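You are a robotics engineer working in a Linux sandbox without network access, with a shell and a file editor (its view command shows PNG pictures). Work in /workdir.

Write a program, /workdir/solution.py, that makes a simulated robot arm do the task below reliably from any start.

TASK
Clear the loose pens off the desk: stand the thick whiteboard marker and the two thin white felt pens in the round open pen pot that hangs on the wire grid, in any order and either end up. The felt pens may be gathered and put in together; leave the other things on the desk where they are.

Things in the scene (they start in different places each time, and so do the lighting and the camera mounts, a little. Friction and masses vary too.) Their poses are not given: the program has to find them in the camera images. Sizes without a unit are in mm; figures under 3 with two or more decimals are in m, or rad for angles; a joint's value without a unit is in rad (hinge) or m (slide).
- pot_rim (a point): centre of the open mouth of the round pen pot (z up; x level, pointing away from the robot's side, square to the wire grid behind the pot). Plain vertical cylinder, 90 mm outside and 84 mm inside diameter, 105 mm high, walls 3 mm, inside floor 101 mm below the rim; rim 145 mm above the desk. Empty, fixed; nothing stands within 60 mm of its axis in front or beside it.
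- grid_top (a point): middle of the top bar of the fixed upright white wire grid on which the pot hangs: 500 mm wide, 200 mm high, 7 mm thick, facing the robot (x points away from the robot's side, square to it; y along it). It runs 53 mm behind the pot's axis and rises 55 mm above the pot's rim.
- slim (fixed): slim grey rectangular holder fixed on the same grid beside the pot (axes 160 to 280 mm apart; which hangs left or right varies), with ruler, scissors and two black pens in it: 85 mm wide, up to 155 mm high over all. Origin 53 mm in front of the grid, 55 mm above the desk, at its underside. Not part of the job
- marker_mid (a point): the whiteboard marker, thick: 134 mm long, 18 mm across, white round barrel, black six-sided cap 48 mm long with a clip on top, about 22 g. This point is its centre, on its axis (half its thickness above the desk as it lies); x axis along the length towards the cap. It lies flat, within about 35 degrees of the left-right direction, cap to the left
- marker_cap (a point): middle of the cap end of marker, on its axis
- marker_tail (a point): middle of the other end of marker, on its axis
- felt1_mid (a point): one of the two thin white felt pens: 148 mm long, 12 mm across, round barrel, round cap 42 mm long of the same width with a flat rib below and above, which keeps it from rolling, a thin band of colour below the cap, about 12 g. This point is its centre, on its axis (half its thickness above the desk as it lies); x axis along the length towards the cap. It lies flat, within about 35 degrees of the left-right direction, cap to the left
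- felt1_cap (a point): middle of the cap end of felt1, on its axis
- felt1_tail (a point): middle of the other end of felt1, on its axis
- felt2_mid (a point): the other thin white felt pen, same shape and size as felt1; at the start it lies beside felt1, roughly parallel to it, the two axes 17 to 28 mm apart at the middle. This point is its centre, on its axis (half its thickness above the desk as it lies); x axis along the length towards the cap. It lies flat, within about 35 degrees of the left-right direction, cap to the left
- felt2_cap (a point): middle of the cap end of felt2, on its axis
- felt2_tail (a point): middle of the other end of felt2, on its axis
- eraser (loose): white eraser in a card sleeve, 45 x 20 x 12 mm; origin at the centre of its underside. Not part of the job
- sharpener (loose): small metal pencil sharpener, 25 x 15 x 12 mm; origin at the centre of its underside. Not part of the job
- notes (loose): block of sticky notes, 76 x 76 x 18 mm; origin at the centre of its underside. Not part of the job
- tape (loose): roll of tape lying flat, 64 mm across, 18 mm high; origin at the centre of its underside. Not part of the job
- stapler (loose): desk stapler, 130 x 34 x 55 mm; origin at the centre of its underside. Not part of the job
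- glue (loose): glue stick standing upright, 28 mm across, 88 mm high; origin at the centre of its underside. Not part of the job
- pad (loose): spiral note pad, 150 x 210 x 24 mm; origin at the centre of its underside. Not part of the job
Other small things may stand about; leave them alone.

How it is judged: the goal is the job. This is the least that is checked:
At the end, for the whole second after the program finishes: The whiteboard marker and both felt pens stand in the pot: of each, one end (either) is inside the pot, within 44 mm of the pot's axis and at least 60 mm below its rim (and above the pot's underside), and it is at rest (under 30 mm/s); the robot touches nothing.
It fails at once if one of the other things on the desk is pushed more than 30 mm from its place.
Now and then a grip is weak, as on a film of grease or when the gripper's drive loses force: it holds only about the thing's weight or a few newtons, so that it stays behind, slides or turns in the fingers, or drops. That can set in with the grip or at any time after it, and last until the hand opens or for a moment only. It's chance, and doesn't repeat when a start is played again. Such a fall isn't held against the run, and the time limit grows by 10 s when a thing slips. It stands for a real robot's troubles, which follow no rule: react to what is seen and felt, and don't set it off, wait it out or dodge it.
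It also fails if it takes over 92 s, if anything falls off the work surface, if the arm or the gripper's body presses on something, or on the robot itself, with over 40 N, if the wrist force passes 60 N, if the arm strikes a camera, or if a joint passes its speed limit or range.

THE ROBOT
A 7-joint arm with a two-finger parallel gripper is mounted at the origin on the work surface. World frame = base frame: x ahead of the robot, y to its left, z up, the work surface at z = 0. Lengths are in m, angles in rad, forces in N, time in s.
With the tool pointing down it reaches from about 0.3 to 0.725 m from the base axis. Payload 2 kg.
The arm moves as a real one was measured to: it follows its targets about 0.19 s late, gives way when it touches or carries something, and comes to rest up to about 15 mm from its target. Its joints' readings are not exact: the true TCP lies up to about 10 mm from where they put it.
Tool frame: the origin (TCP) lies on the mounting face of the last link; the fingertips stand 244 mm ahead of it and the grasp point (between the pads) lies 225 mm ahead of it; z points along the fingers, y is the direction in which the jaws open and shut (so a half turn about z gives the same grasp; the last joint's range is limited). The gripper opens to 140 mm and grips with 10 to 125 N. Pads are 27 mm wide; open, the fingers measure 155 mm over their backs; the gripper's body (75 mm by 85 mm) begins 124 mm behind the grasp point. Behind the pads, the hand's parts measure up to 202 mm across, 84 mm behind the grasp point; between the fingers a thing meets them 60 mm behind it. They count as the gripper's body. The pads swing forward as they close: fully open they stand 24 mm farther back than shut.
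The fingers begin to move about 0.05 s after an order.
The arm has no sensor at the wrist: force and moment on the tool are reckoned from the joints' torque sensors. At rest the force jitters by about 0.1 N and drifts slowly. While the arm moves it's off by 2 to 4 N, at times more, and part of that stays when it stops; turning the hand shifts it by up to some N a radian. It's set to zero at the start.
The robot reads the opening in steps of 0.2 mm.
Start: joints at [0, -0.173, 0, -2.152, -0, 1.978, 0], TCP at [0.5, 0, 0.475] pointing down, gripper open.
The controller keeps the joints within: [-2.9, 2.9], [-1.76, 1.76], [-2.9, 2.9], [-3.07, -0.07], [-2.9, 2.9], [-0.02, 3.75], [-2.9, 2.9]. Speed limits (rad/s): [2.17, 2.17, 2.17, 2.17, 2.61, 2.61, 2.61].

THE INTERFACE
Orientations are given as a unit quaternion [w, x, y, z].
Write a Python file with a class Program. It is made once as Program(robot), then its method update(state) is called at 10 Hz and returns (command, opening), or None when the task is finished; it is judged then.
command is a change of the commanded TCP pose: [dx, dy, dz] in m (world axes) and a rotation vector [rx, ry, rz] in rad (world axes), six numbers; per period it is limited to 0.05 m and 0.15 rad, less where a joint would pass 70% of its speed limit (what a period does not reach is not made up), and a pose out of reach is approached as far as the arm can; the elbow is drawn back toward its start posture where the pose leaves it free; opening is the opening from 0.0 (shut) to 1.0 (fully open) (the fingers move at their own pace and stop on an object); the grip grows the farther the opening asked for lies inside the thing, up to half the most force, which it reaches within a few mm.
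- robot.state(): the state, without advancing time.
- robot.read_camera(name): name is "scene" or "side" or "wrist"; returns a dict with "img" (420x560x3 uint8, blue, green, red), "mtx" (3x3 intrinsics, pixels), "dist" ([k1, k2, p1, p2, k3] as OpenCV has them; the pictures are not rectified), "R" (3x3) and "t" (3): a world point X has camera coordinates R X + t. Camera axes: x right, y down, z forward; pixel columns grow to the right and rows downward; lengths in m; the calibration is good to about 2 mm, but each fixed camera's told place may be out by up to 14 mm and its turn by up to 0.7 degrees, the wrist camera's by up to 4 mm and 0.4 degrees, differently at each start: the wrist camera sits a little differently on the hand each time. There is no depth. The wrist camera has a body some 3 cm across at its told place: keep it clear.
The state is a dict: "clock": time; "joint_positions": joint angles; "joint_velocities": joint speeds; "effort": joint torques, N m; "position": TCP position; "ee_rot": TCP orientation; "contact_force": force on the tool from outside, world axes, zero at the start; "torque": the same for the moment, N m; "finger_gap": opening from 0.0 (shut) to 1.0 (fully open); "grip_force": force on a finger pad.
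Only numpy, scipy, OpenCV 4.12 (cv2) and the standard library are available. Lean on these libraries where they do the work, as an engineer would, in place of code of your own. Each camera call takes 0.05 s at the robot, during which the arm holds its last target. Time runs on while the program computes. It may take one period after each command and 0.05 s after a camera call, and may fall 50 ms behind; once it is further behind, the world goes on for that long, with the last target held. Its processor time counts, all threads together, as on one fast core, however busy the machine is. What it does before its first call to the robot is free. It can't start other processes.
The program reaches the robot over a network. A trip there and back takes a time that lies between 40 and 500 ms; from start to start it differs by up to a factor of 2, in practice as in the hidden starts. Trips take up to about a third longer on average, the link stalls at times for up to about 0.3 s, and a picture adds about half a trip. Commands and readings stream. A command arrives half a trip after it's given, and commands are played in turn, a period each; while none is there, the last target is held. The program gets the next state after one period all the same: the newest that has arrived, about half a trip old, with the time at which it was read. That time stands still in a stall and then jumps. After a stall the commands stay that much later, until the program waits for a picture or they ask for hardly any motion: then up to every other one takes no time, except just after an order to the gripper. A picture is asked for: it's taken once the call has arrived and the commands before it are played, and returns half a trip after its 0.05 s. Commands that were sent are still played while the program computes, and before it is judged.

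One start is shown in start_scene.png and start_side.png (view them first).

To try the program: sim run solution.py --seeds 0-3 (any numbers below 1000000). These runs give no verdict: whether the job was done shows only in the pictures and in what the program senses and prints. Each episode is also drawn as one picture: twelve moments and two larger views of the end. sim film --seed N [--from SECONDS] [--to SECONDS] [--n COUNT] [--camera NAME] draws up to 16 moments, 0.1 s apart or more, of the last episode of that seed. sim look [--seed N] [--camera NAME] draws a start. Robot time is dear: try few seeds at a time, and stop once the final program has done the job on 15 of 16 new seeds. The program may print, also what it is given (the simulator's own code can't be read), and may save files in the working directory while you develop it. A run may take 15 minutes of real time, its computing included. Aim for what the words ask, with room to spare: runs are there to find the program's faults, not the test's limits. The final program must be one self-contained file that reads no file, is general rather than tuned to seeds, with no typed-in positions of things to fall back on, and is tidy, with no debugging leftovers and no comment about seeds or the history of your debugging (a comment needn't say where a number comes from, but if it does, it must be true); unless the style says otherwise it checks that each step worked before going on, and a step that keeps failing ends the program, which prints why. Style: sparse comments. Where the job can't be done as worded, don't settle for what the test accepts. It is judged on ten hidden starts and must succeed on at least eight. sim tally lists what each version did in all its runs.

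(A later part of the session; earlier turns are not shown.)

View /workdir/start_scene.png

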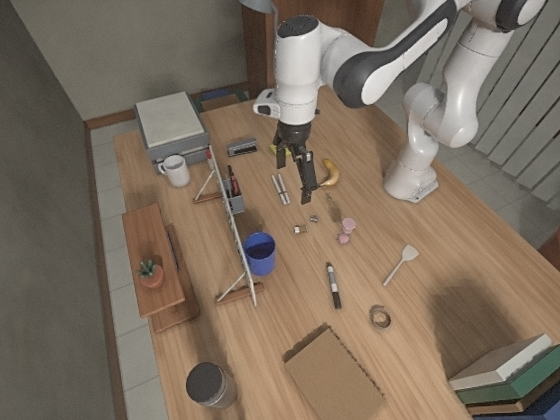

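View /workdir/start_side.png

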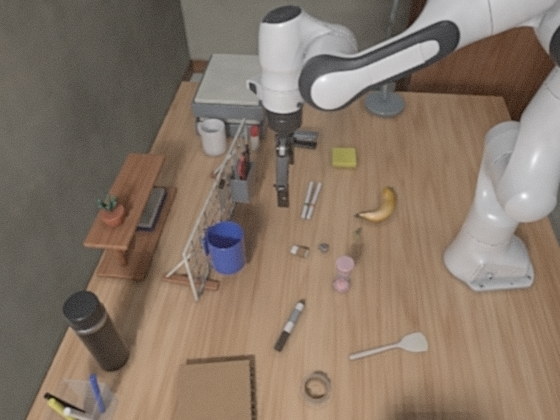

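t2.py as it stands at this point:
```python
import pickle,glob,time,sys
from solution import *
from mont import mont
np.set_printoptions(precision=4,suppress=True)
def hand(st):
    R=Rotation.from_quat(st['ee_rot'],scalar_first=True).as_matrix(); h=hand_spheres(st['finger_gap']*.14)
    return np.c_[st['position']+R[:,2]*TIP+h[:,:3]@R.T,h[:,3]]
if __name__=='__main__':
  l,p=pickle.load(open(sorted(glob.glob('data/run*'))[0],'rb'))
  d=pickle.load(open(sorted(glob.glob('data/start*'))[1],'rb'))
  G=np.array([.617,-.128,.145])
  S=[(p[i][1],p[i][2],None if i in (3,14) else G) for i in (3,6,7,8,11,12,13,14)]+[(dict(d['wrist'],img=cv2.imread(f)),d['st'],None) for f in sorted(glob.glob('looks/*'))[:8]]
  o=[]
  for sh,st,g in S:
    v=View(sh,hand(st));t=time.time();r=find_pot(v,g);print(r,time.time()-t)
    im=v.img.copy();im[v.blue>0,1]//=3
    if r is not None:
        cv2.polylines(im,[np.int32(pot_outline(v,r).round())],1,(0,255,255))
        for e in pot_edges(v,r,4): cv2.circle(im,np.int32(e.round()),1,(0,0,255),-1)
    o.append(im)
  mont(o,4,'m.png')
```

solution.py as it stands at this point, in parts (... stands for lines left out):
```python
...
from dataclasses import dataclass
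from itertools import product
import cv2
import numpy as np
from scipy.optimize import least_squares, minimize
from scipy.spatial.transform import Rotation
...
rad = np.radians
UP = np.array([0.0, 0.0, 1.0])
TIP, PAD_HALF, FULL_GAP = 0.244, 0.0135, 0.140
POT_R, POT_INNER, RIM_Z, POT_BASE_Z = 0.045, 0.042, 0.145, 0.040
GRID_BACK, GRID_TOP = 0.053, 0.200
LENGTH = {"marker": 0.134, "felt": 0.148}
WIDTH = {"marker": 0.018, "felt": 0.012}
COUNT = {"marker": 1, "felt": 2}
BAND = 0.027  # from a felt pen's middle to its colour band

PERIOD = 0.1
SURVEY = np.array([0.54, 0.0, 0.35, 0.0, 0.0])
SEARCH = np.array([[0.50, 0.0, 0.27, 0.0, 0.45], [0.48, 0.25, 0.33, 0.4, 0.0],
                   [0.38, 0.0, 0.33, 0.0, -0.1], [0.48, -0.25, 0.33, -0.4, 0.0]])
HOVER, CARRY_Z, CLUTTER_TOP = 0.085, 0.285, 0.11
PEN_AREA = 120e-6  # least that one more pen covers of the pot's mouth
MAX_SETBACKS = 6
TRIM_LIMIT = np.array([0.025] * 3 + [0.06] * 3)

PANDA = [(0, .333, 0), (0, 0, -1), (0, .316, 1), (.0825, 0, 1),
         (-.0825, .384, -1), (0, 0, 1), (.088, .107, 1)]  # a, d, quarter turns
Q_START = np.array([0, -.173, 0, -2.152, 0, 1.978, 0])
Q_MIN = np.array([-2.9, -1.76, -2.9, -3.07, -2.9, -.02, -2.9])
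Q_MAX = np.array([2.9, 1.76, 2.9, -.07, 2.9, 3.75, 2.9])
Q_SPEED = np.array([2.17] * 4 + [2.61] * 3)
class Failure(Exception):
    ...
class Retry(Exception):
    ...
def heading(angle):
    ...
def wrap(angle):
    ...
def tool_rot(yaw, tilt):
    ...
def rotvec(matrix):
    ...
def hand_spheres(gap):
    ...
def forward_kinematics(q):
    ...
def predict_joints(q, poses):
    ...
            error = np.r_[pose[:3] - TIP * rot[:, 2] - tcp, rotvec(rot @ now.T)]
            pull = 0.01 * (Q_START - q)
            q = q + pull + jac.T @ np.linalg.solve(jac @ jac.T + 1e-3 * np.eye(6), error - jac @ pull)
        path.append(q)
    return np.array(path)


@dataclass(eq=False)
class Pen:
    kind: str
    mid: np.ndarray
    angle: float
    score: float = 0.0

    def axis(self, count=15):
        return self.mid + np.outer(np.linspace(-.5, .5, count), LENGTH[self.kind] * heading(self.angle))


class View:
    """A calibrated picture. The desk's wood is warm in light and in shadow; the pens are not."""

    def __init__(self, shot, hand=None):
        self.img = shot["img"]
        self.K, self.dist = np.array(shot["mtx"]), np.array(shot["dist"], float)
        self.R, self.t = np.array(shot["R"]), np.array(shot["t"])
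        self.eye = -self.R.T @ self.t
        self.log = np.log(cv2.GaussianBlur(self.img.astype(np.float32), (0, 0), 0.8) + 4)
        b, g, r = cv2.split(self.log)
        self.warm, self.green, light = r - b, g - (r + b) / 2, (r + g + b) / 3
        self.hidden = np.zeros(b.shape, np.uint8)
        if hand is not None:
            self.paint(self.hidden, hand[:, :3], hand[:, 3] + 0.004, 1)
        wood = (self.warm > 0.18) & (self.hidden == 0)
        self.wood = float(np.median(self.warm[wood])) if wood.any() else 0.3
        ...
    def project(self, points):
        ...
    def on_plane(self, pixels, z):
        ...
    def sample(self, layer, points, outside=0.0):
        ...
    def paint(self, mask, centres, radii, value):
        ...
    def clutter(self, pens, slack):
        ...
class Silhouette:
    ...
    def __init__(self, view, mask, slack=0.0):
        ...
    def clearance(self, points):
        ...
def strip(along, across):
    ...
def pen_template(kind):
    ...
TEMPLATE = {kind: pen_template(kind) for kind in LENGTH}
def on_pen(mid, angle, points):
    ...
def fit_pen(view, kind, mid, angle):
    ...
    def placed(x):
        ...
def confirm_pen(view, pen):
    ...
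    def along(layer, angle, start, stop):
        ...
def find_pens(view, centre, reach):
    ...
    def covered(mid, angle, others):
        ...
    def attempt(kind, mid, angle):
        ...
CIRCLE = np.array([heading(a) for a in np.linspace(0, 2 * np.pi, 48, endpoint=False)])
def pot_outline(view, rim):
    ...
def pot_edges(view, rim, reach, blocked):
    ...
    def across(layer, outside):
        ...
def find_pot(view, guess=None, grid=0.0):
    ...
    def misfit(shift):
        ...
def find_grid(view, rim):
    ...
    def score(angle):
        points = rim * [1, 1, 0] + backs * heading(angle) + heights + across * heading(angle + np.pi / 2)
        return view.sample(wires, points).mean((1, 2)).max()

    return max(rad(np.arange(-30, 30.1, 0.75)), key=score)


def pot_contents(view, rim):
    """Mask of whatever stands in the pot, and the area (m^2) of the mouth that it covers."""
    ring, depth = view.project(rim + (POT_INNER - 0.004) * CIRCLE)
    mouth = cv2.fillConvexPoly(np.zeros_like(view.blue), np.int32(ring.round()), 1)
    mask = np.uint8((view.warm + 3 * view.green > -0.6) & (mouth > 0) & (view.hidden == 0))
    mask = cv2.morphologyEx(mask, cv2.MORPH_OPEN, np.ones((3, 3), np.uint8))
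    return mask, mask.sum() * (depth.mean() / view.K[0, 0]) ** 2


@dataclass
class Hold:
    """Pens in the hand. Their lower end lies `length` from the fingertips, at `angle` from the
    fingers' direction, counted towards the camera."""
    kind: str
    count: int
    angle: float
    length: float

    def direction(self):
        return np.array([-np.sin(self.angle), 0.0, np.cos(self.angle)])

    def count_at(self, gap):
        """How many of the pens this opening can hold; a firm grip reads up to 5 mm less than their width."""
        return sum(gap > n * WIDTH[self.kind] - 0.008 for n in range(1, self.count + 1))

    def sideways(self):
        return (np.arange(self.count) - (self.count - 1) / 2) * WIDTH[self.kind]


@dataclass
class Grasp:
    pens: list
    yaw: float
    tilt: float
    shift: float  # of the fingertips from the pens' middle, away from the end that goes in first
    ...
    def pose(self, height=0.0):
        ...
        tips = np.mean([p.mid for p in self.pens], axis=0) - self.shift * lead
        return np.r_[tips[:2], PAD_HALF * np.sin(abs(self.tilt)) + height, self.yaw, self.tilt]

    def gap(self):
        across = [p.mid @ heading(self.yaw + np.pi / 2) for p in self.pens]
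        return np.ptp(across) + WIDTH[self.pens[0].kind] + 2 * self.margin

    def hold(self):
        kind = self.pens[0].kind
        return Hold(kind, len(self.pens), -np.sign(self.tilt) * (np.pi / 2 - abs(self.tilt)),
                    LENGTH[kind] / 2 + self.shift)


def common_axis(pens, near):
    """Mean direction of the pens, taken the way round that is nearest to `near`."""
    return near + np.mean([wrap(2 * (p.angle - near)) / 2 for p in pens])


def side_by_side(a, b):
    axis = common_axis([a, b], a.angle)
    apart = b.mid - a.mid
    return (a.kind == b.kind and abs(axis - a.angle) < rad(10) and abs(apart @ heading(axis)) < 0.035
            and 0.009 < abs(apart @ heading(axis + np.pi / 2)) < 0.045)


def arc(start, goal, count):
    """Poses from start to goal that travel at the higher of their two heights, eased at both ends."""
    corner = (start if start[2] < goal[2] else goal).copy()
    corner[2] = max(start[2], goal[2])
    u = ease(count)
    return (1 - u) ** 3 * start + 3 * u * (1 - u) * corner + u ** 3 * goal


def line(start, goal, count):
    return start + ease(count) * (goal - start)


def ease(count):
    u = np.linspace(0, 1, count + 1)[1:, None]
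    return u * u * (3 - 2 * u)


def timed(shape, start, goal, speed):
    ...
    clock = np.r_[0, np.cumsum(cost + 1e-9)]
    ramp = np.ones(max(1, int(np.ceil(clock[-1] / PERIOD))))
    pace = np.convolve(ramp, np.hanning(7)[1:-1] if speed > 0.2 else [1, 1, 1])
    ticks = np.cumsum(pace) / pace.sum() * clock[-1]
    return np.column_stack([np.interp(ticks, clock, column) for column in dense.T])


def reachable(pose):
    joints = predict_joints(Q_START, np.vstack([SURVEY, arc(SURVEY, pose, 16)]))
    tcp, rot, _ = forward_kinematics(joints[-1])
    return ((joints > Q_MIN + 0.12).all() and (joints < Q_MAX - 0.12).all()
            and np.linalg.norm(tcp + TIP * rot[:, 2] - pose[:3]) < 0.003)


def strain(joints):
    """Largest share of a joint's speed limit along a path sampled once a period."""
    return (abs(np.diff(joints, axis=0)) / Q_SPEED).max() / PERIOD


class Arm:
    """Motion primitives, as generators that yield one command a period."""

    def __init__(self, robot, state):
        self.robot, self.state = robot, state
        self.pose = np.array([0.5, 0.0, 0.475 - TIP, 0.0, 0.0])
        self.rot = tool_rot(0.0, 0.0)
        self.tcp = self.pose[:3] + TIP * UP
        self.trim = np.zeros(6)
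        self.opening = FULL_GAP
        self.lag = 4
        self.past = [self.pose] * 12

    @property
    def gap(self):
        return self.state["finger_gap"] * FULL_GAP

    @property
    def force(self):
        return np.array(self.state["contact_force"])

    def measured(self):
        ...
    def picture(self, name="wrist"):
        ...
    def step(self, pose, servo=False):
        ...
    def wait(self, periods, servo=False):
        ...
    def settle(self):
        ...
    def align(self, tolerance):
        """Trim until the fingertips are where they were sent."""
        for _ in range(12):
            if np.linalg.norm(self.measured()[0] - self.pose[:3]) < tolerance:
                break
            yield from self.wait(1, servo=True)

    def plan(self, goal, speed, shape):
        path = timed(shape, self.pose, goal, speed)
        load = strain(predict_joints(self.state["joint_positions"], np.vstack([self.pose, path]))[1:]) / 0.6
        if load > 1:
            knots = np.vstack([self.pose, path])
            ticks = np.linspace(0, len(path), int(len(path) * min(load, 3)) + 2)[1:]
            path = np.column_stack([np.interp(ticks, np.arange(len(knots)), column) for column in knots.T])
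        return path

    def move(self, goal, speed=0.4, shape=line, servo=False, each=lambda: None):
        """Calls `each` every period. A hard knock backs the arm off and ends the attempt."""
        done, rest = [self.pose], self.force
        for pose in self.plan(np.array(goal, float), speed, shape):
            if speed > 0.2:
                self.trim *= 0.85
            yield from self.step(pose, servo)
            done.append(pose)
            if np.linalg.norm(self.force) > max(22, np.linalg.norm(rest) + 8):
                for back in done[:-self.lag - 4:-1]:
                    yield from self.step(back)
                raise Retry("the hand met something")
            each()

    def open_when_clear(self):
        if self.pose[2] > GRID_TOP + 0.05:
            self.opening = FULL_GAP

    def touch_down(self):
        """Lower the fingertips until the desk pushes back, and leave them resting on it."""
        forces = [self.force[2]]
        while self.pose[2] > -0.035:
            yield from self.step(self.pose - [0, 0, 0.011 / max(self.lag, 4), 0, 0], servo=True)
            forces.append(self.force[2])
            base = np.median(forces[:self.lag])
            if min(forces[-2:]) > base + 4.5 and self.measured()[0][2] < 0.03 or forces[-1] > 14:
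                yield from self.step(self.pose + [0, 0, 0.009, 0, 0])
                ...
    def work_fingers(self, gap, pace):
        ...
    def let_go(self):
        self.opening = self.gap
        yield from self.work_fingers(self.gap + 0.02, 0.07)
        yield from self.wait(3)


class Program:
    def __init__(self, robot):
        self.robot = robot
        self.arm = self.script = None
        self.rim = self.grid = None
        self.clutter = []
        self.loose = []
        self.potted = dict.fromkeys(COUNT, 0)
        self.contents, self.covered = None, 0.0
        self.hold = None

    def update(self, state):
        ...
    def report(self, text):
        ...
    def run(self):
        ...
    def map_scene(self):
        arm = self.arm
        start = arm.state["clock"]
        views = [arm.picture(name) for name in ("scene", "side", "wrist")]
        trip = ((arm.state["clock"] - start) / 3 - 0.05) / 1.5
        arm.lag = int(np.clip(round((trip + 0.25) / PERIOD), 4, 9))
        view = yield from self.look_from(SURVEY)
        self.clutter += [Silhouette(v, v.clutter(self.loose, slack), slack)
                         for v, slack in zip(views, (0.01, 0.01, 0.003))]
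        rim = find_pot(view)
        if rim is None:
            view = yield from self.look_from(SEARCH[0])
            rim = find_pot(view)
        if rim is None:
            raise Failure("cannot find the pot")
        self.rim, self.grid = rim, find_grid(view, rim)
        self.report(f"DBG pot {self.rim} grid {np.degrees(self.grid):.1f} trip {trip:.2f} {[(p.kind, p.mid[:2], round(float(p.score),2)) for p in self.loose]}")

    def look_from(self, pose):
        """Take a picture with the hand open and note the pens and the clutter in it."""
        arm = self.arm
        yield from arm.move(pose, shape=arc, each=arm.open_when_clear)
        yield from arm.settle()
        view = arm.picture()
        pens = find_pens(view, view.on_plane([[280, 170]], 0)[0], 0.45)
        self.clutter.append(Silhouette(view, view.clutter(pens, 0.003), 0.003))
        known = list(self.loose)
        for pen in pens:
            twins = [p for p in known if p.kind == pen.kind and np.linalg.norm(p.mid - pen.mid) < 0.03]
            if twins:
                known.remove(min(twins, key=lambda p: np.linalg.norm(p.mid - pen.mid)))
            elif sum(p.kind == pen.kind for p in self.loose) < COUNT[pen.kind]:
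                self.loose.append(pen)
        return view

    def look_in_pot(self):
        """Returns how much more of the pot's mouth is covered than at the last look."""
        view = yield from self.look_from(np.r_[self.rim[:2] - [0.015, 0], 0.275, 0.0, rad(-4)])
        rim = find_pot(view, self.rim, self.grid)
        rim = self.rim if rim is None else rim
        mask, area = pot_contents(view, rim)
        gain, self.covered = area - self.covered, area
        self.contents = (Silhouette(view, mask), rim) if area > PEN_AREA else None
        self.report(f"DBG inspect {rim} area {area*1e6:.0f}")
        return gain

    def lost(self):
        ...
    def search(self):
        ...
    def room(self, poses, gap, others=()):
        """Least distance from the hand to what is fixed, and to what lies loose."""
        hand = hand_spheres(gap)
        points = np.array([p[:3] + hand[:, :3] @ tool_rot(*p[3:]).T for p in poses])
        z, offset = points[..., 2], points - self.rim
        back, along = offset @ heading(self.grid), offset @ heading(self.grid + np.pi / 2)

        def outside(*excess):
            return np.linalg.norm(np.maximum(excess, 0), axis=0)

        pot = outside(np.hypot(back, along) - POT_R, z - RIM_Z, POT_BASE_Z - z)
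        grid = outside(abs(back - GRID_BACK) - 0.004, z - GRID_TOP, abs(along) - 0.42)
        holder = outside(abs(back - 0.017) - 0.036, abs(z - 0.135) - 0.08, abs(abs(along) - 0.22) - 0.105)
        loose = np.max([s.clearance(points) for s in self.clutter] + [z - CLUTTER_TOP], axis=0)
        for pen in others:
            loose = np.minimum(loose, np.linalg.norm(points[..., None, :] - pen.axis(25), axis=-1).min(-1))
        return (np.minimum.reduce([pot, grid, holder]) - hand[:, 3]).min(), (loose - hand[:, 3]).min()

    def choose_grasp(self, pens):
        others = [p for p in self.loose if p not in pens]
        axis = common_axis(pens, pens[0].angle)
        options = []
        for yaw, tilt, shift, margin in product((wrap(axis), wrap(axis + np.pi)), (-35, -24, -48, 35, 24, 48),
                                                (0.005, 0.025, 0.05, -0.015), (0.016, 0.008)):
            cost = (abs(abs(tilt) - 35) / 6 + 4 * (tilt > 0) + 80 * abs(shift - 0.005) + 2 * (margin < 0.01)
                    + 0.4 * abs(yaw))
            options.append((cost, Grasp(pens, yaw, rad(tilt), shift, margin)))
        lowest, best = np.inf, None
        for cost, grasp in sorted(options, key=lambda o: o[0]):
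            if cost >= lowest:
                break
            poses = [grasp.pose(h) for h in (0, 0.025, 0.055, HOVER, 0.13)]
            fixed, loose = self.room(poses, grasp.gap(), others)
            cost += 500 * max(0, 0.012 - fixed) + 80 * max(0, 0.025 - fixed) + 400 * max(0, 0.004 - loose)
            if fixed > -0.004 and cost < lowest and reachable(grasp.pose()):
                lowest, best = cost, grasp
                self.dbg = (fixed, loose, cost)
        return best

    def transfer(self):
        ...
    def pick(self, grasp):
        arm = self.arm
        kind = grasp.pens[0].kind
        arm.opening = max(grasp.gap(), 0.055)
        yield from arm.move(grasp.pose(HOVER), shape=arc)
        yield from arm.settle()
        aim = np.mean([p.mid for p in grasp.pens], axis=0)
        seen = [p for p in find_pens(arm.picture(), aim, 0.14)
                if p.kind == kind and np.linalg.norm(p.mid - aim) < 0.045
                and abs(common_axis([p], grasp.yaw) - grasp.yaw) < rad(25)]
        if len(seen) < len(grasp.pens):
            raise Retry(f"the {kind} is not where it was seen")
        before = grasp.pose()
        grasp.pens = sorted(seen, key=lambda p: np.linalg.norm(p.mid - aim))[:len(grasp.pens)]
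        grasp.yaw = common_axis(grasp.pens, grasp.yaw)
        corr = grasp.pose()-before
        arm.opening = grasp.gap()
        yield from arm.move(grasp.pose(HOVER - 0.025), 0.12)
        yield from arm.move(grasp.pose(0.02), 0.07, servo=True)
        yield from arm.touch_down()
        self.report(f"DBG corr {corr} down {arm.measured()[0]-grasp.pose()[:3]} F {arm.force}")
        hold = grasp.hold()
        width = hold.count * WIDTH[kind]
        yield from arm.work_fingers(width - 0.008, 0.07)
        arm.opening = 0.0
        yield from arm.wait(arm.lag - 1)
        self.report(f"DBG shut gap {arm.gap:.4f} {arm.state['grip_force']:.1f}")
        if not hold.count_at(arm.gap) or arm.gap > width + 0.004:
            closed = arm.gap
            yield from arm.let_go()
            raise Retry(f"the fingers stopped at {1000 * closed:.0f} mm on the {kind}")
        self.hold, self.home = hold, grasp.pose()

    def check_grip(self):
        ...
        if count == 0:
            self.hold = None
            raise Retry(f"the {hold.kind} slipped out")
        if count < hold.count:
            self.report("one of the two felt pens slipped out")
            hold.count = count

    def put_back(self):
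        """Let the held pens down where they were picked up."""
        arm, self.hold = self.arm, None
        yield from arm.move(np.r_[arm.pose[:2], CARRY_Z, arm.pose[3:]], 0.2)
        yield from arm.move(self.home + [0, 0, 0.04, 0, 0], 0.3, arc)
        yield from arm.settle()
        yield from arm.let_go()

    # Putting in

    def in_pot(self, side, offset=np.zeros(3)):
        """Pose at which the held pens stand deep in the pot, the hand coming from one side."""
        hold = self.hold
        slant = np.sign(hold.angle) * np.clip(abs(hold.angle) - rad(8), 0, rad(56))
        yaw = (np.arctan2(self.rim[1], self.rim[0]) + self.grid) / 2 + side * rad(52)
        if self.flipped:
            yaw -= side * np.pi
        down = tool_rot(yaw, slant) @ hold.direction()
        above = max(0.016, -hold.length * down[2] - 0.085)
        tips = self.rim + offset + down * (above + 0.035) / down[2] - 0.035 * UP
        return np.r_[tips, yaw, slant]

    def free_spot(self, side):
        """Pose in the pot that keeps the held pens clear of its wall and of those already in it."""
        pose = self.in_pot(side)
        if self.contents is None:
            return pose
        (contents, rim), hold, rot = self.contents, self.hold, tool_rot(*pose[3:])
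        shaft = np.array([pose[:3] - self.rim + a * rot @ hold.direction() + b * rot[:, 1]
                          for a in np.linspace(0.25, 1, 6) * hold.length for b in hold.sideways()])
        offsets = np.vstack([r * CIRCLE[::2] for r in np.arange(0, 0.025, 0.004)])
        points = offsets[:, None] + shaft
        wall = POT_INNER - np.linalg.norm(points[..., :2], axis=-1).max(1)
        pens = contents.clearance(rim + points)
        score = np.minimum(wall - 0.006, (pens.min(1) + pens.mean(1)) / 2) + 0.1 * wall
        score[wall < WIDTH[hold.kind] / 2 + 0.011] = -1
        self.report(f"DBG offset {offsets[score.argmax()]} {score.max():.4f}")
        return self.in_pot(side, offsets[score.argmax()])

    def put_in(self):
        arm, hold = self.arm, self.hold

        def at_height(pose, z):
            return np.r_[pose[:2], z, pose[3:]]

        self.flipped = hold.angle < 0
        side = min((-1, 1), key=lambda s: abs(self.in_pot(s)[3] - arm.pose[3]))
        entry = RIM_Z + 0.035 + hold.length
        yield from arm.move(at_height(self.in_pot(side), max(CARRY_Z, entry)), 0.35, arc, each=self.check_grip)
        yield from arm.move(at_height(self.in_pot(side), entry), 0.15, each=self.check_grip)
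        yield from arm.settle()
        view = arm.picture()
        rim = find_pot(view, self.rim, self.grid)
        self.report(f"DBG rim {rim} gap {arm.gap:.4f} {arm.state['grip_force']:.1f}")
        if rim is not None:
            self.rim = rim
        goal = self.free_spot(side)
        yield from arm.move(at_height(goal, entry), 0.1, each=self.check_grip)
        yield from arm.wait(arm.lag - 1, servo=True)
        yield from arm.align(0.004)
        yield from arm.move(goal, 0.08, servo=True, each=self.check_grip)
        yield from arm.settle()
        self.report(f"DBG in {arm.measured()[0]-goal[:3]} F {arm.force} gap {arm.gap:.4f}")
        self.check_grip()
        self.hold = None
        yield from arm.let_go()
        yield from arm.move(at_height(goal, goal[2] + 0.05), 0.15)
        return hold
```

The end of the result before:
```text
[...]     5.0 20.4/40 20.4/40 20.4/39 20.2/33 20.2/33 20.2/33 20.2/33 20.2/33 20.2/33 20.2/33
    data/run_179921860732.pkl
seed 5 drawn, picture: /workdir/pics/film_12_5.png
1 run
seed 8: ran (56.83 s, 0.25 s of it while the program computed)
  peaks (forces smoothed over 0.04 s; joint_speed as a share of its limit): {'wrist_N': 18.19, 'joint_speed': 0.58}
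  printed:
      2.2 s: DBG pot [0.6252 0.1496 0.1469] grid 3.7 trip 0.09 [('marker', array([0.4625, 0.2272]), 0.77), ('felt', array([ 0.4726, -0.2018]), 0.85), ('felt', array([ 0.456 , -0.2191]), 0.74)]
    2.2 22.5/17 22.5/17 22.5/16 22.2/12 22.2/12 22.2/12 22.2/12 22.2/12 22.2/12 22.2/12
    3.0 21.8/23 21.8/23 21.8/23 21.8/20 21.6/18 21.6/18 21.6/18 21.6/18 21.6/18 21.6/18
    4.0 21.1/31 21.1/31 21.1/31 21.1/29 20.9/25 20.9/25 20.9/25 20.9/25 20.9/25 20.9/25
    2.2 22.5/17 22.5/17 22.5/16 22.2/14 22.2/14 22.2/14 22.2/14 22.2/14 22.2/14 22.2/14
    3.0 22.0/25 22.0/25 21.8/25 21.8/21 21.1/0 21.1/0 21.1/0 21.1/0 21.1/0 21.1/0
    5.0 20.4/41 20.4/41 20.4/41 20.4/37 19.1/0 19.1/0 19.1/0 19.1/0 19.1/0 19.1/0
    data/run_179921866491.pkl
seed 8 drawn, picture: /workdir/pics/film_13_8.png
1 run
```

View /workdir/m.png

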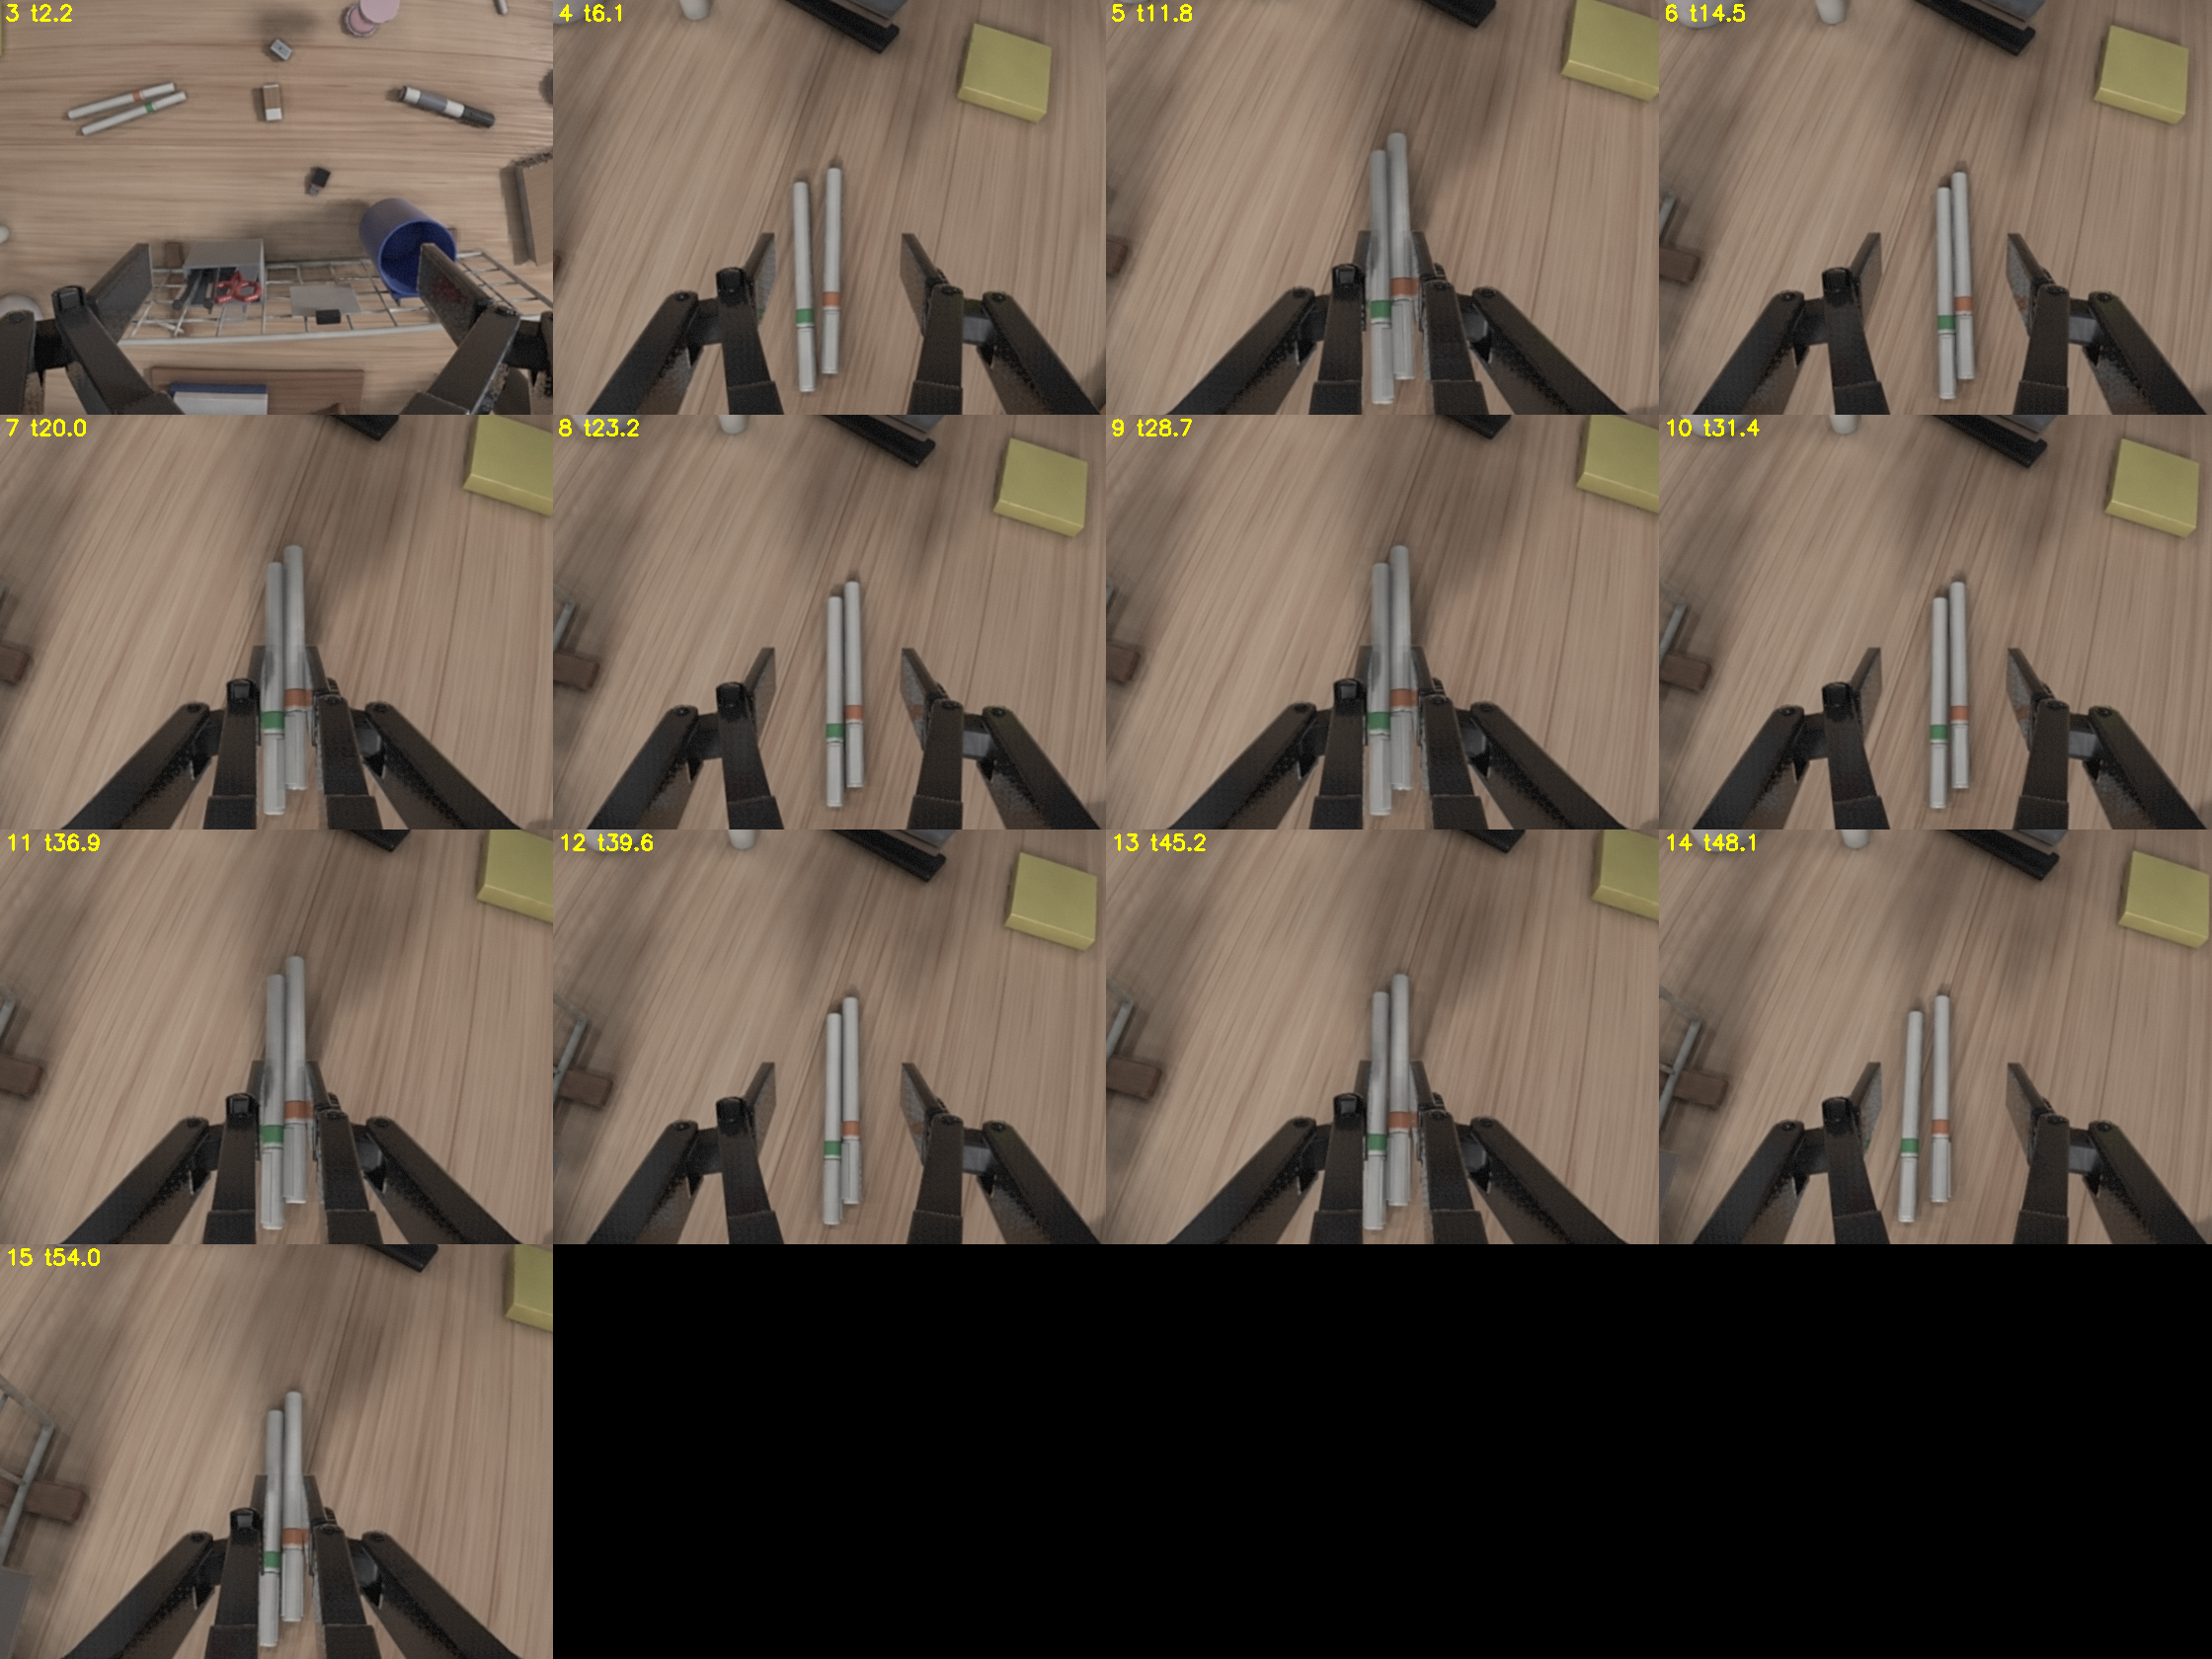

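```bash
cd /workdir; python3 - <<'E'
s=open('solution.py').read()
def rep(a,b,new):
    global s
    i=s.index(a);j=s.index(b,i);s=s[:i]+new+s[j:]
def sub(a,b):
    global s
    assert a in s,a
    s=s.replace(a,b)
sub("def pot_contents(view, rim):",'''def find_holder(silhouettes, rim, grid):
    """How far along the grid from the pot the slim holder hangs."""
    face = strip(np.linspace(-0.04, 0.04, 9), np.linspace(-0.08, -0.005, 6)) @ [heading(grid + np.pi / 2), UP]

    def score(along):
        points = rim + 0.01 * heading(grid) + along * heading(grid + np.pi / 2) + face
        return sum(np.minimum(s.clearance(points) + s.slack, 0.006).mean() for s in silhouettes)

    return min(np.outer([-1, 1], np.linspace(0.16, 0.28, 25)).ravel(), key=score)


def behind_pot(view, rim, pen):
    outline = pot_outline(view, rim)
    return np.mean([cv2.pointPolygonTest(outline, tuple(p), True) > 0 for p in view.project(pen.axis())[0]]) > 0.3


def pot_contents(view, rim):''')
rep("@dataclass\nclass Hold","@dataclass\nclass Grasp",'''@dataclass
class Hold:
    """Pens in the hand, in the order of the tool's y axis. Their leading ends lie `lengths` from the
    fingertips, at `angle` from the fingers' direction, counted towards the camera."""
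    kind: str
    angle: float
    lengths: np.ndarray
    caps: np.ndarray  # 1 where the cap leads, else -1

    @property
    def count(self):
        return len(self.lengths)

    def direction(self):
        return np.array([-np.sin(self.angle), 0.0, np.cos(self.angle)])

    def sideways(self):
        return (np.arange(self.count) - (self.count - 1) / 2) * WIDTH[self.kind]


''')
rep("    def hold(self):","def common_axis",'''    def hold(self):
        kind, lead = self.pens[0].kind, np.sign(self.tilt) * heading(self.yaw)
        pens = sorted(self.pens, key=lambda p: -p.mid @ heading(self.yaw + np.pi / 2))
        return Hold(kind, -np.sign(self.tilt) * (np.pi / 2 - abs(self.tilt)),
                    np.array([(p.mid - self.pose()[:3]) @ lead + LENGTH[kind] / 2 for p in pens]),
                    np.array([np.sign(heading(p.angle) @ lead) for p in pens]))


''')
rep("def arc(","def reachable",'''def arc(start, goal, count):
    """Poses from start to goal that cross over at the higher of their two heights."""
    corner = (start if start[2] < goal[2] else goal).copy()
    corner[2] = max(start[2], goal[2])
    u = np.linspace(0, 1, count)[:, None]
    return (1 - u) ** 3 * start + 3 * u * (1 - u) * corner + u ** 3 * goal


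def at_height(pose, z):
    return np.r_[pose[:2], z, pose[3:]]


''')
sub("np.vstack([SURVEY, arc(SURVEY, pose, 16)])","arc(SURVEY, pose, 24)")
rep("def strain(","class Arm","")
rep("    def plan(self","    def open_when_clear",'''    def plan(self, goal, speed, shape):
        """One pose a period, as fast as `speed`, the turn limit and the joints allow, with soft ends."""
        knots = shape(self.pose, goal, 30)
        steps = np.diff(knots, axis=0)
        cost = np.maximum(np.linalg.norm(steps[:, :3], axis=1) / speed, np.linalg.norm(steps[:, 3:], axis=1) / 1.4)
        if speed > 0.2:
            joints = predict_joints(self.state["joint_positions"], np.vstack([knots[0], knots]))[2:]
            cost = np.maximum(cost, (abs(np.diff(joints, axis=0)) / (0.6 * Q_SPEED)).max(1))
        clock = np.r_[0, np.cumsum(cost + 1e-9)]
        pace = np.convolve(np.ones(int(np.ceil(clock[-1] / PERIOD))), [1, 2, 2, 1] if speed > 0.2 else [1, 1])
        ticks = np.cumsum(pace) / pace.sum() * clock[-1]
        return np.column_stack([np.interp(ticks, clock, column) for column in knots.T])

    def move(self, goal, speed=0.45, shape=np.linspace, servo=False, each=lambda: False):
        """Calls `each` every period and stops, returning False, if that says so.
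        A hard knock backs the arm off and ends the attempt."""
        done, limit = [self.pose], max(22, np.linalg.norm(self.force) + 8)
        for pose in self.plan(np.array(goal, float), speed, shape):
            if speed > 0.2:
                self.trim *= 0.85
            yield from self.step(pose, servo)
            done.append(pose)
            if np.linalg.norm(self.force) > limit:
                for back in done[:-2 * self.lag - 2:-2]:
                    yield from self.step(back)
                raise Retry("the hand met something")
            if each():
                return False
        return True

''')
sub('''    @property
    def force(self):''','''    @property
    def grip(self):
        return self.state["grip_force"]

    @property
    def force(self):''')
sub('''        self.rim = self.grid = None
''','''        self.rim = self.grid = self.holder = None
''')
sub('''        self.report(f"DBG pot''','''        self.holder = find_holder(self.clutter, self.rim, self.grid)
        self.report(f"DBG holder {self.holder:.3f} pot''')
sub('''        self.clutter.append(Silhouette(view, view.clutter(pens''','''        pens = [p for p in pens if self.rim is None or not behind_pot(view, self.rim, p)]
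        self.clutter.append(Silhouette(view, view.clutter(pens''')
sub('''        view = yield from self.look_from(np.r_[self.rim[:2] - [0.015, 0], 0.275, 0.0, rad(-4)])''',
'''        yaw = np.clip(self.arm.pose[3], -1.0, 1.0)
        view = yield from self.look_from(np.r_[(self.rim - 0.005 * heading(yaw))[:2], 0.275, yaw, rad(-4)])''')
sub("abs(abs(along) - 0.22) - 0.105)","abs(along - self.holder) - 0.06)")
sub("(0.005, 0.025, 0.05, -0.015)","(0.0, 0.025, 0.05, -0.015)")
sub("abs(shift - 0.005)","abs(shift)")
rep("        yield from arm.move(grasp.pose(HOVER - 0.025)","    def put_back",'''        yield from arm.move(grasp.pose(HOVER), 0.15)
        yield from arm.move(grasp.pose(0.018), 0.07, servo=True)
        yield from arm.touch_down()
        self.report(f"DBG corr {corr} down {arm.measured()[0]-grasp.pose()[:3]} F {arm.force}")
        hold = grasp.hold()
        yield from self.pinch(hold)
        self.hold, self.home = hold, grasp.pose()
        yield from arm.move(grasp.pose(0.015), 0.08, each=self.check_grip)

    def pinch(self, hold):
        """Two pens side by side roll out of a hard grip, so they are squeezed less than one."""
        arm = self.arm
        width = hold.count * WIDTH[hold.kind]
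        for _ in range(2):
            yield from arm.work_fingers(width + 0.003, 0.08)
            yield from arm.work_fingers(width - (0.004 if hold.count == 1 else 0.0022), 0.03)
            yield from arm.wait(arm.lag - 1)
            self.report(f"DBG shut gap {arm.gap:.4f} {arm.grip:.1f}")
            gap = arm.gap
            if arm.grip > 8 and gap < width + 0.002:
                return
            yield from arm.let_go()
        raise Retry(f"no proper grip on the {hold.kind}: the fingers stopped at {1000 * gap:.0f} mm")

    def check_grip(self):
        if self.arm.grip < 0.5 and self.arm.gap < self.arm.opening + 0.0005:
            kind, self.hold = self.hold.kind, None
            raise Retry(f"the {kind} slipped out")

''')
sub("np.r_[arm.pose[:2], CARRY_Z, arm.pose[3:]], 0.2)","at_height(arm.pose, CARRY_Z), 0.2)")
s=s[:s.index("    def in_pot(")]+'''    def in_pot(self, side, offset=np.zeros(3)):
        """Pose at which the held pens lean deep in the pot, the hand coming from one side."""
        hold, camera_below = self.hold, -np.sign(self.home[4])
        slant = np.clip(camera_below * hold.angle - LEAN, rad(-15), rad(56))
        yaw = (np.arctan2(self.rim[1], self.rim[0]) + self.grid) / 2 + side * rad(52)
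        if camera_below < 0:
            yaw -= side * np.pi
        down = tool_rot(yaw, camera_below * slant) @ hold.direction()
        above = max(0.016, -hold.lengths.max() * down[2] - 0.085)
        tips = self.rim + offset + down * (above + 0.025) / down[2] - 0.025 * UP
        return np.r_[tips, yaw, camera_below * slant]

    def free_spot(self, side, jams):
        """Offset in the pot that keeps the held pens clear of its wall and of those already in it.
        The first pen goes towards the wall that it leans to, to leave room for the others."""
        hold, pose = self.hold, self.in_pot(side)
        rot = tool_rot(*pose[3:])
        down = rot @ hold.direction()
        shaft = np.array([pose[:3] - self.rim + a * down + b * rot[:, 1]
                          for a in np.linspace(0.2, 1, 6) * hold.lengths.max() for b in hold.sideways()])
        offsets = np.vstack([r * CIRCLE[::2] for r in np.arange(0, 0.025, 0.004)])
        points = offsets[:, None] + shaft
        wall = POT_INNER - np.linalg.norm(points[..., :2], axis=-1).max(1) - WIDTH[hold.kind] / 2
        if self.contents is None:
            score = -offsets @ down
        else:
            pens = self.contents[0].clearance(self.contents[1] + points)
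            score = np.minimum(wall, (pens.min(1) + pens.mean(1)) / 2) + 0.1 * wall
        score -= 10 * np.maximum(0.012 - wall, 0)
        for jam in jams:
            score -= 2 * np.maximum(0.02 - np.linalg.norm(offsets - jam, axis=1), 0)
        self.report(f"DBG offset {offsets[score.argmax()]} {score.max():.4f}")
        return offsets[score.argmax()]

    def lower_in(self, goal):
        """Returns whether the pens went in deep enough to be let go."""
        arm, rest = self.arm, self.arm.force[2]

        def blocked():
            self.check_grip()
            return arm.force[2] > rest + 7 and arm.measured()[0][2] > arm.past[-arm.lag][2] + 0.012

        if (yield from arm.move(goal, 0.08, servo=True, each=blocked)):
            yield from arm.settle()
        else:
            yield from arm.move(at_height(goal, arm.measured()[0][2]), 0.2)
        self.report(f"DBG in {arm.measured()[0]-goal[:3]} F {arm.force} rest {rest:.1f} gap {arm.gap:.4f} {arm.grip:.1f}")
        return arm.measured()[0][2] - self.hold.lengths.min() < self.rim[2] - 0.032

    def put_in(self):
        arm, hold = self.arm, self.hold
        side = min((-1, 1), key=lambda s: abs(self.in_pot(s)[3] - arm.pose[3]))
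        jams = []
        for _ in range(4):
            entry = hold.lengths.max() + RIM_Z + (0.04 if self.contents is None else 0.062)
            above = self.in_pot(side)
            yield from arm.move(at_height(above, max(CARRY_Z, entry)), 0.35, arc, each=self.check_grip)
            yield from arm.move(at_height(above, entry), 0.15, each=self.check_grip)
            yield from arm.settle()
            view = arm.picture()
            self.check_grip()
            rim = find_pot(view, self.rim, self.grid)
            self.report(f"DBG rim {rim} gap {arm.gap:.4f} {arm.grip:.1f} hold {hold.kind} {hold.angle:.3f} {hold.lengths} {hold.caps}")
            self.robot.holds.append((len(self.robot.pics) - 1, vars(hold).copy()))  # DBG
            if rim is not None:
                self.rim = rim
            offset = self.free_spot(side, jams)
            goal = self.in_pot(side, offset)
            yield from arm.move(at_height(goal, entry), 0.12, each=self.check_grip)
            yield from arm.wait(arm.lag - 1, servo=True)
            yield from arm.align(0.005)
            if (yield from self.lower_in(goal)):
                self.hold = None
                yield from arm.let_go()
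                yield from arm.move(at_height(goal, goal[2] + 0.04), 0.15)
                return hold
            self.report(f"the {hold.kind} met something in the pot")
            jams.append(offset)
            yield from arm.move(at_height(goal, entry), 0.15, each=self.check_grip)
        raise Retry(f"cannot get the {hold.kind} into the pot")
'''
sub("PEN_AREA =","LEAN = rad(15)  # of a pen as it is let go, enough to topple it against the wall\nPEN_AREA =")
sub("yield from self.wait(3)\n","yield from self.wait(self.lag - 2)\n")
open('solution.py','w').write(s)
h=open('hooks.py').read()
h=h.replace("s.pics=[]","s.pics=[]; s.holds=[]").replace("print(f)","_p.dump(s.rr.holds,open('/workdir/'+f.replace('run_','hold_'),'wb')); print(f)")
open('hooks.py','w').write(h)
E
cat > t6.py <<'E'
from t2 import *
o=[]
for f in sorted(glob.glob('data/run*'))[:9]:
    l,p=pickle.load(open(f,'rb'))
    V=[View(x[1],hand(x[2]) if x[0]=='wrist' else None) for x in p[:4]]
    S=[Silhouette(v,v.clutter([],k),k) for v,k in zip(V,(.01,.01,.003,.003))]
    r=find_pot(V[3]);g=find_grid(V[3],r);h=find_holder(S,r,g);print(h)
    im=V[3].img.copy()
    B=np.array([r*[1,1,0]+b*heading(g)+(h+a)*heading(g+np.pi/2)+z*UP for a in(-.06,.06) for b in(-.019,.053) for z in (.055,.215)])
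    cv2.polylines(im,[cv2.convexHull(np.int32(V[3].project(B)[0]))],1,(0,255,0));o.append(im)
mont(o,3,'m.png')
E
python3 t6.py
```

View /workdir/m.png

```text
0.24500000000000002
0.23
-0.18
-0.255
-0.26
0.26
-0.21500000000000002
-0.18
-0.18
```

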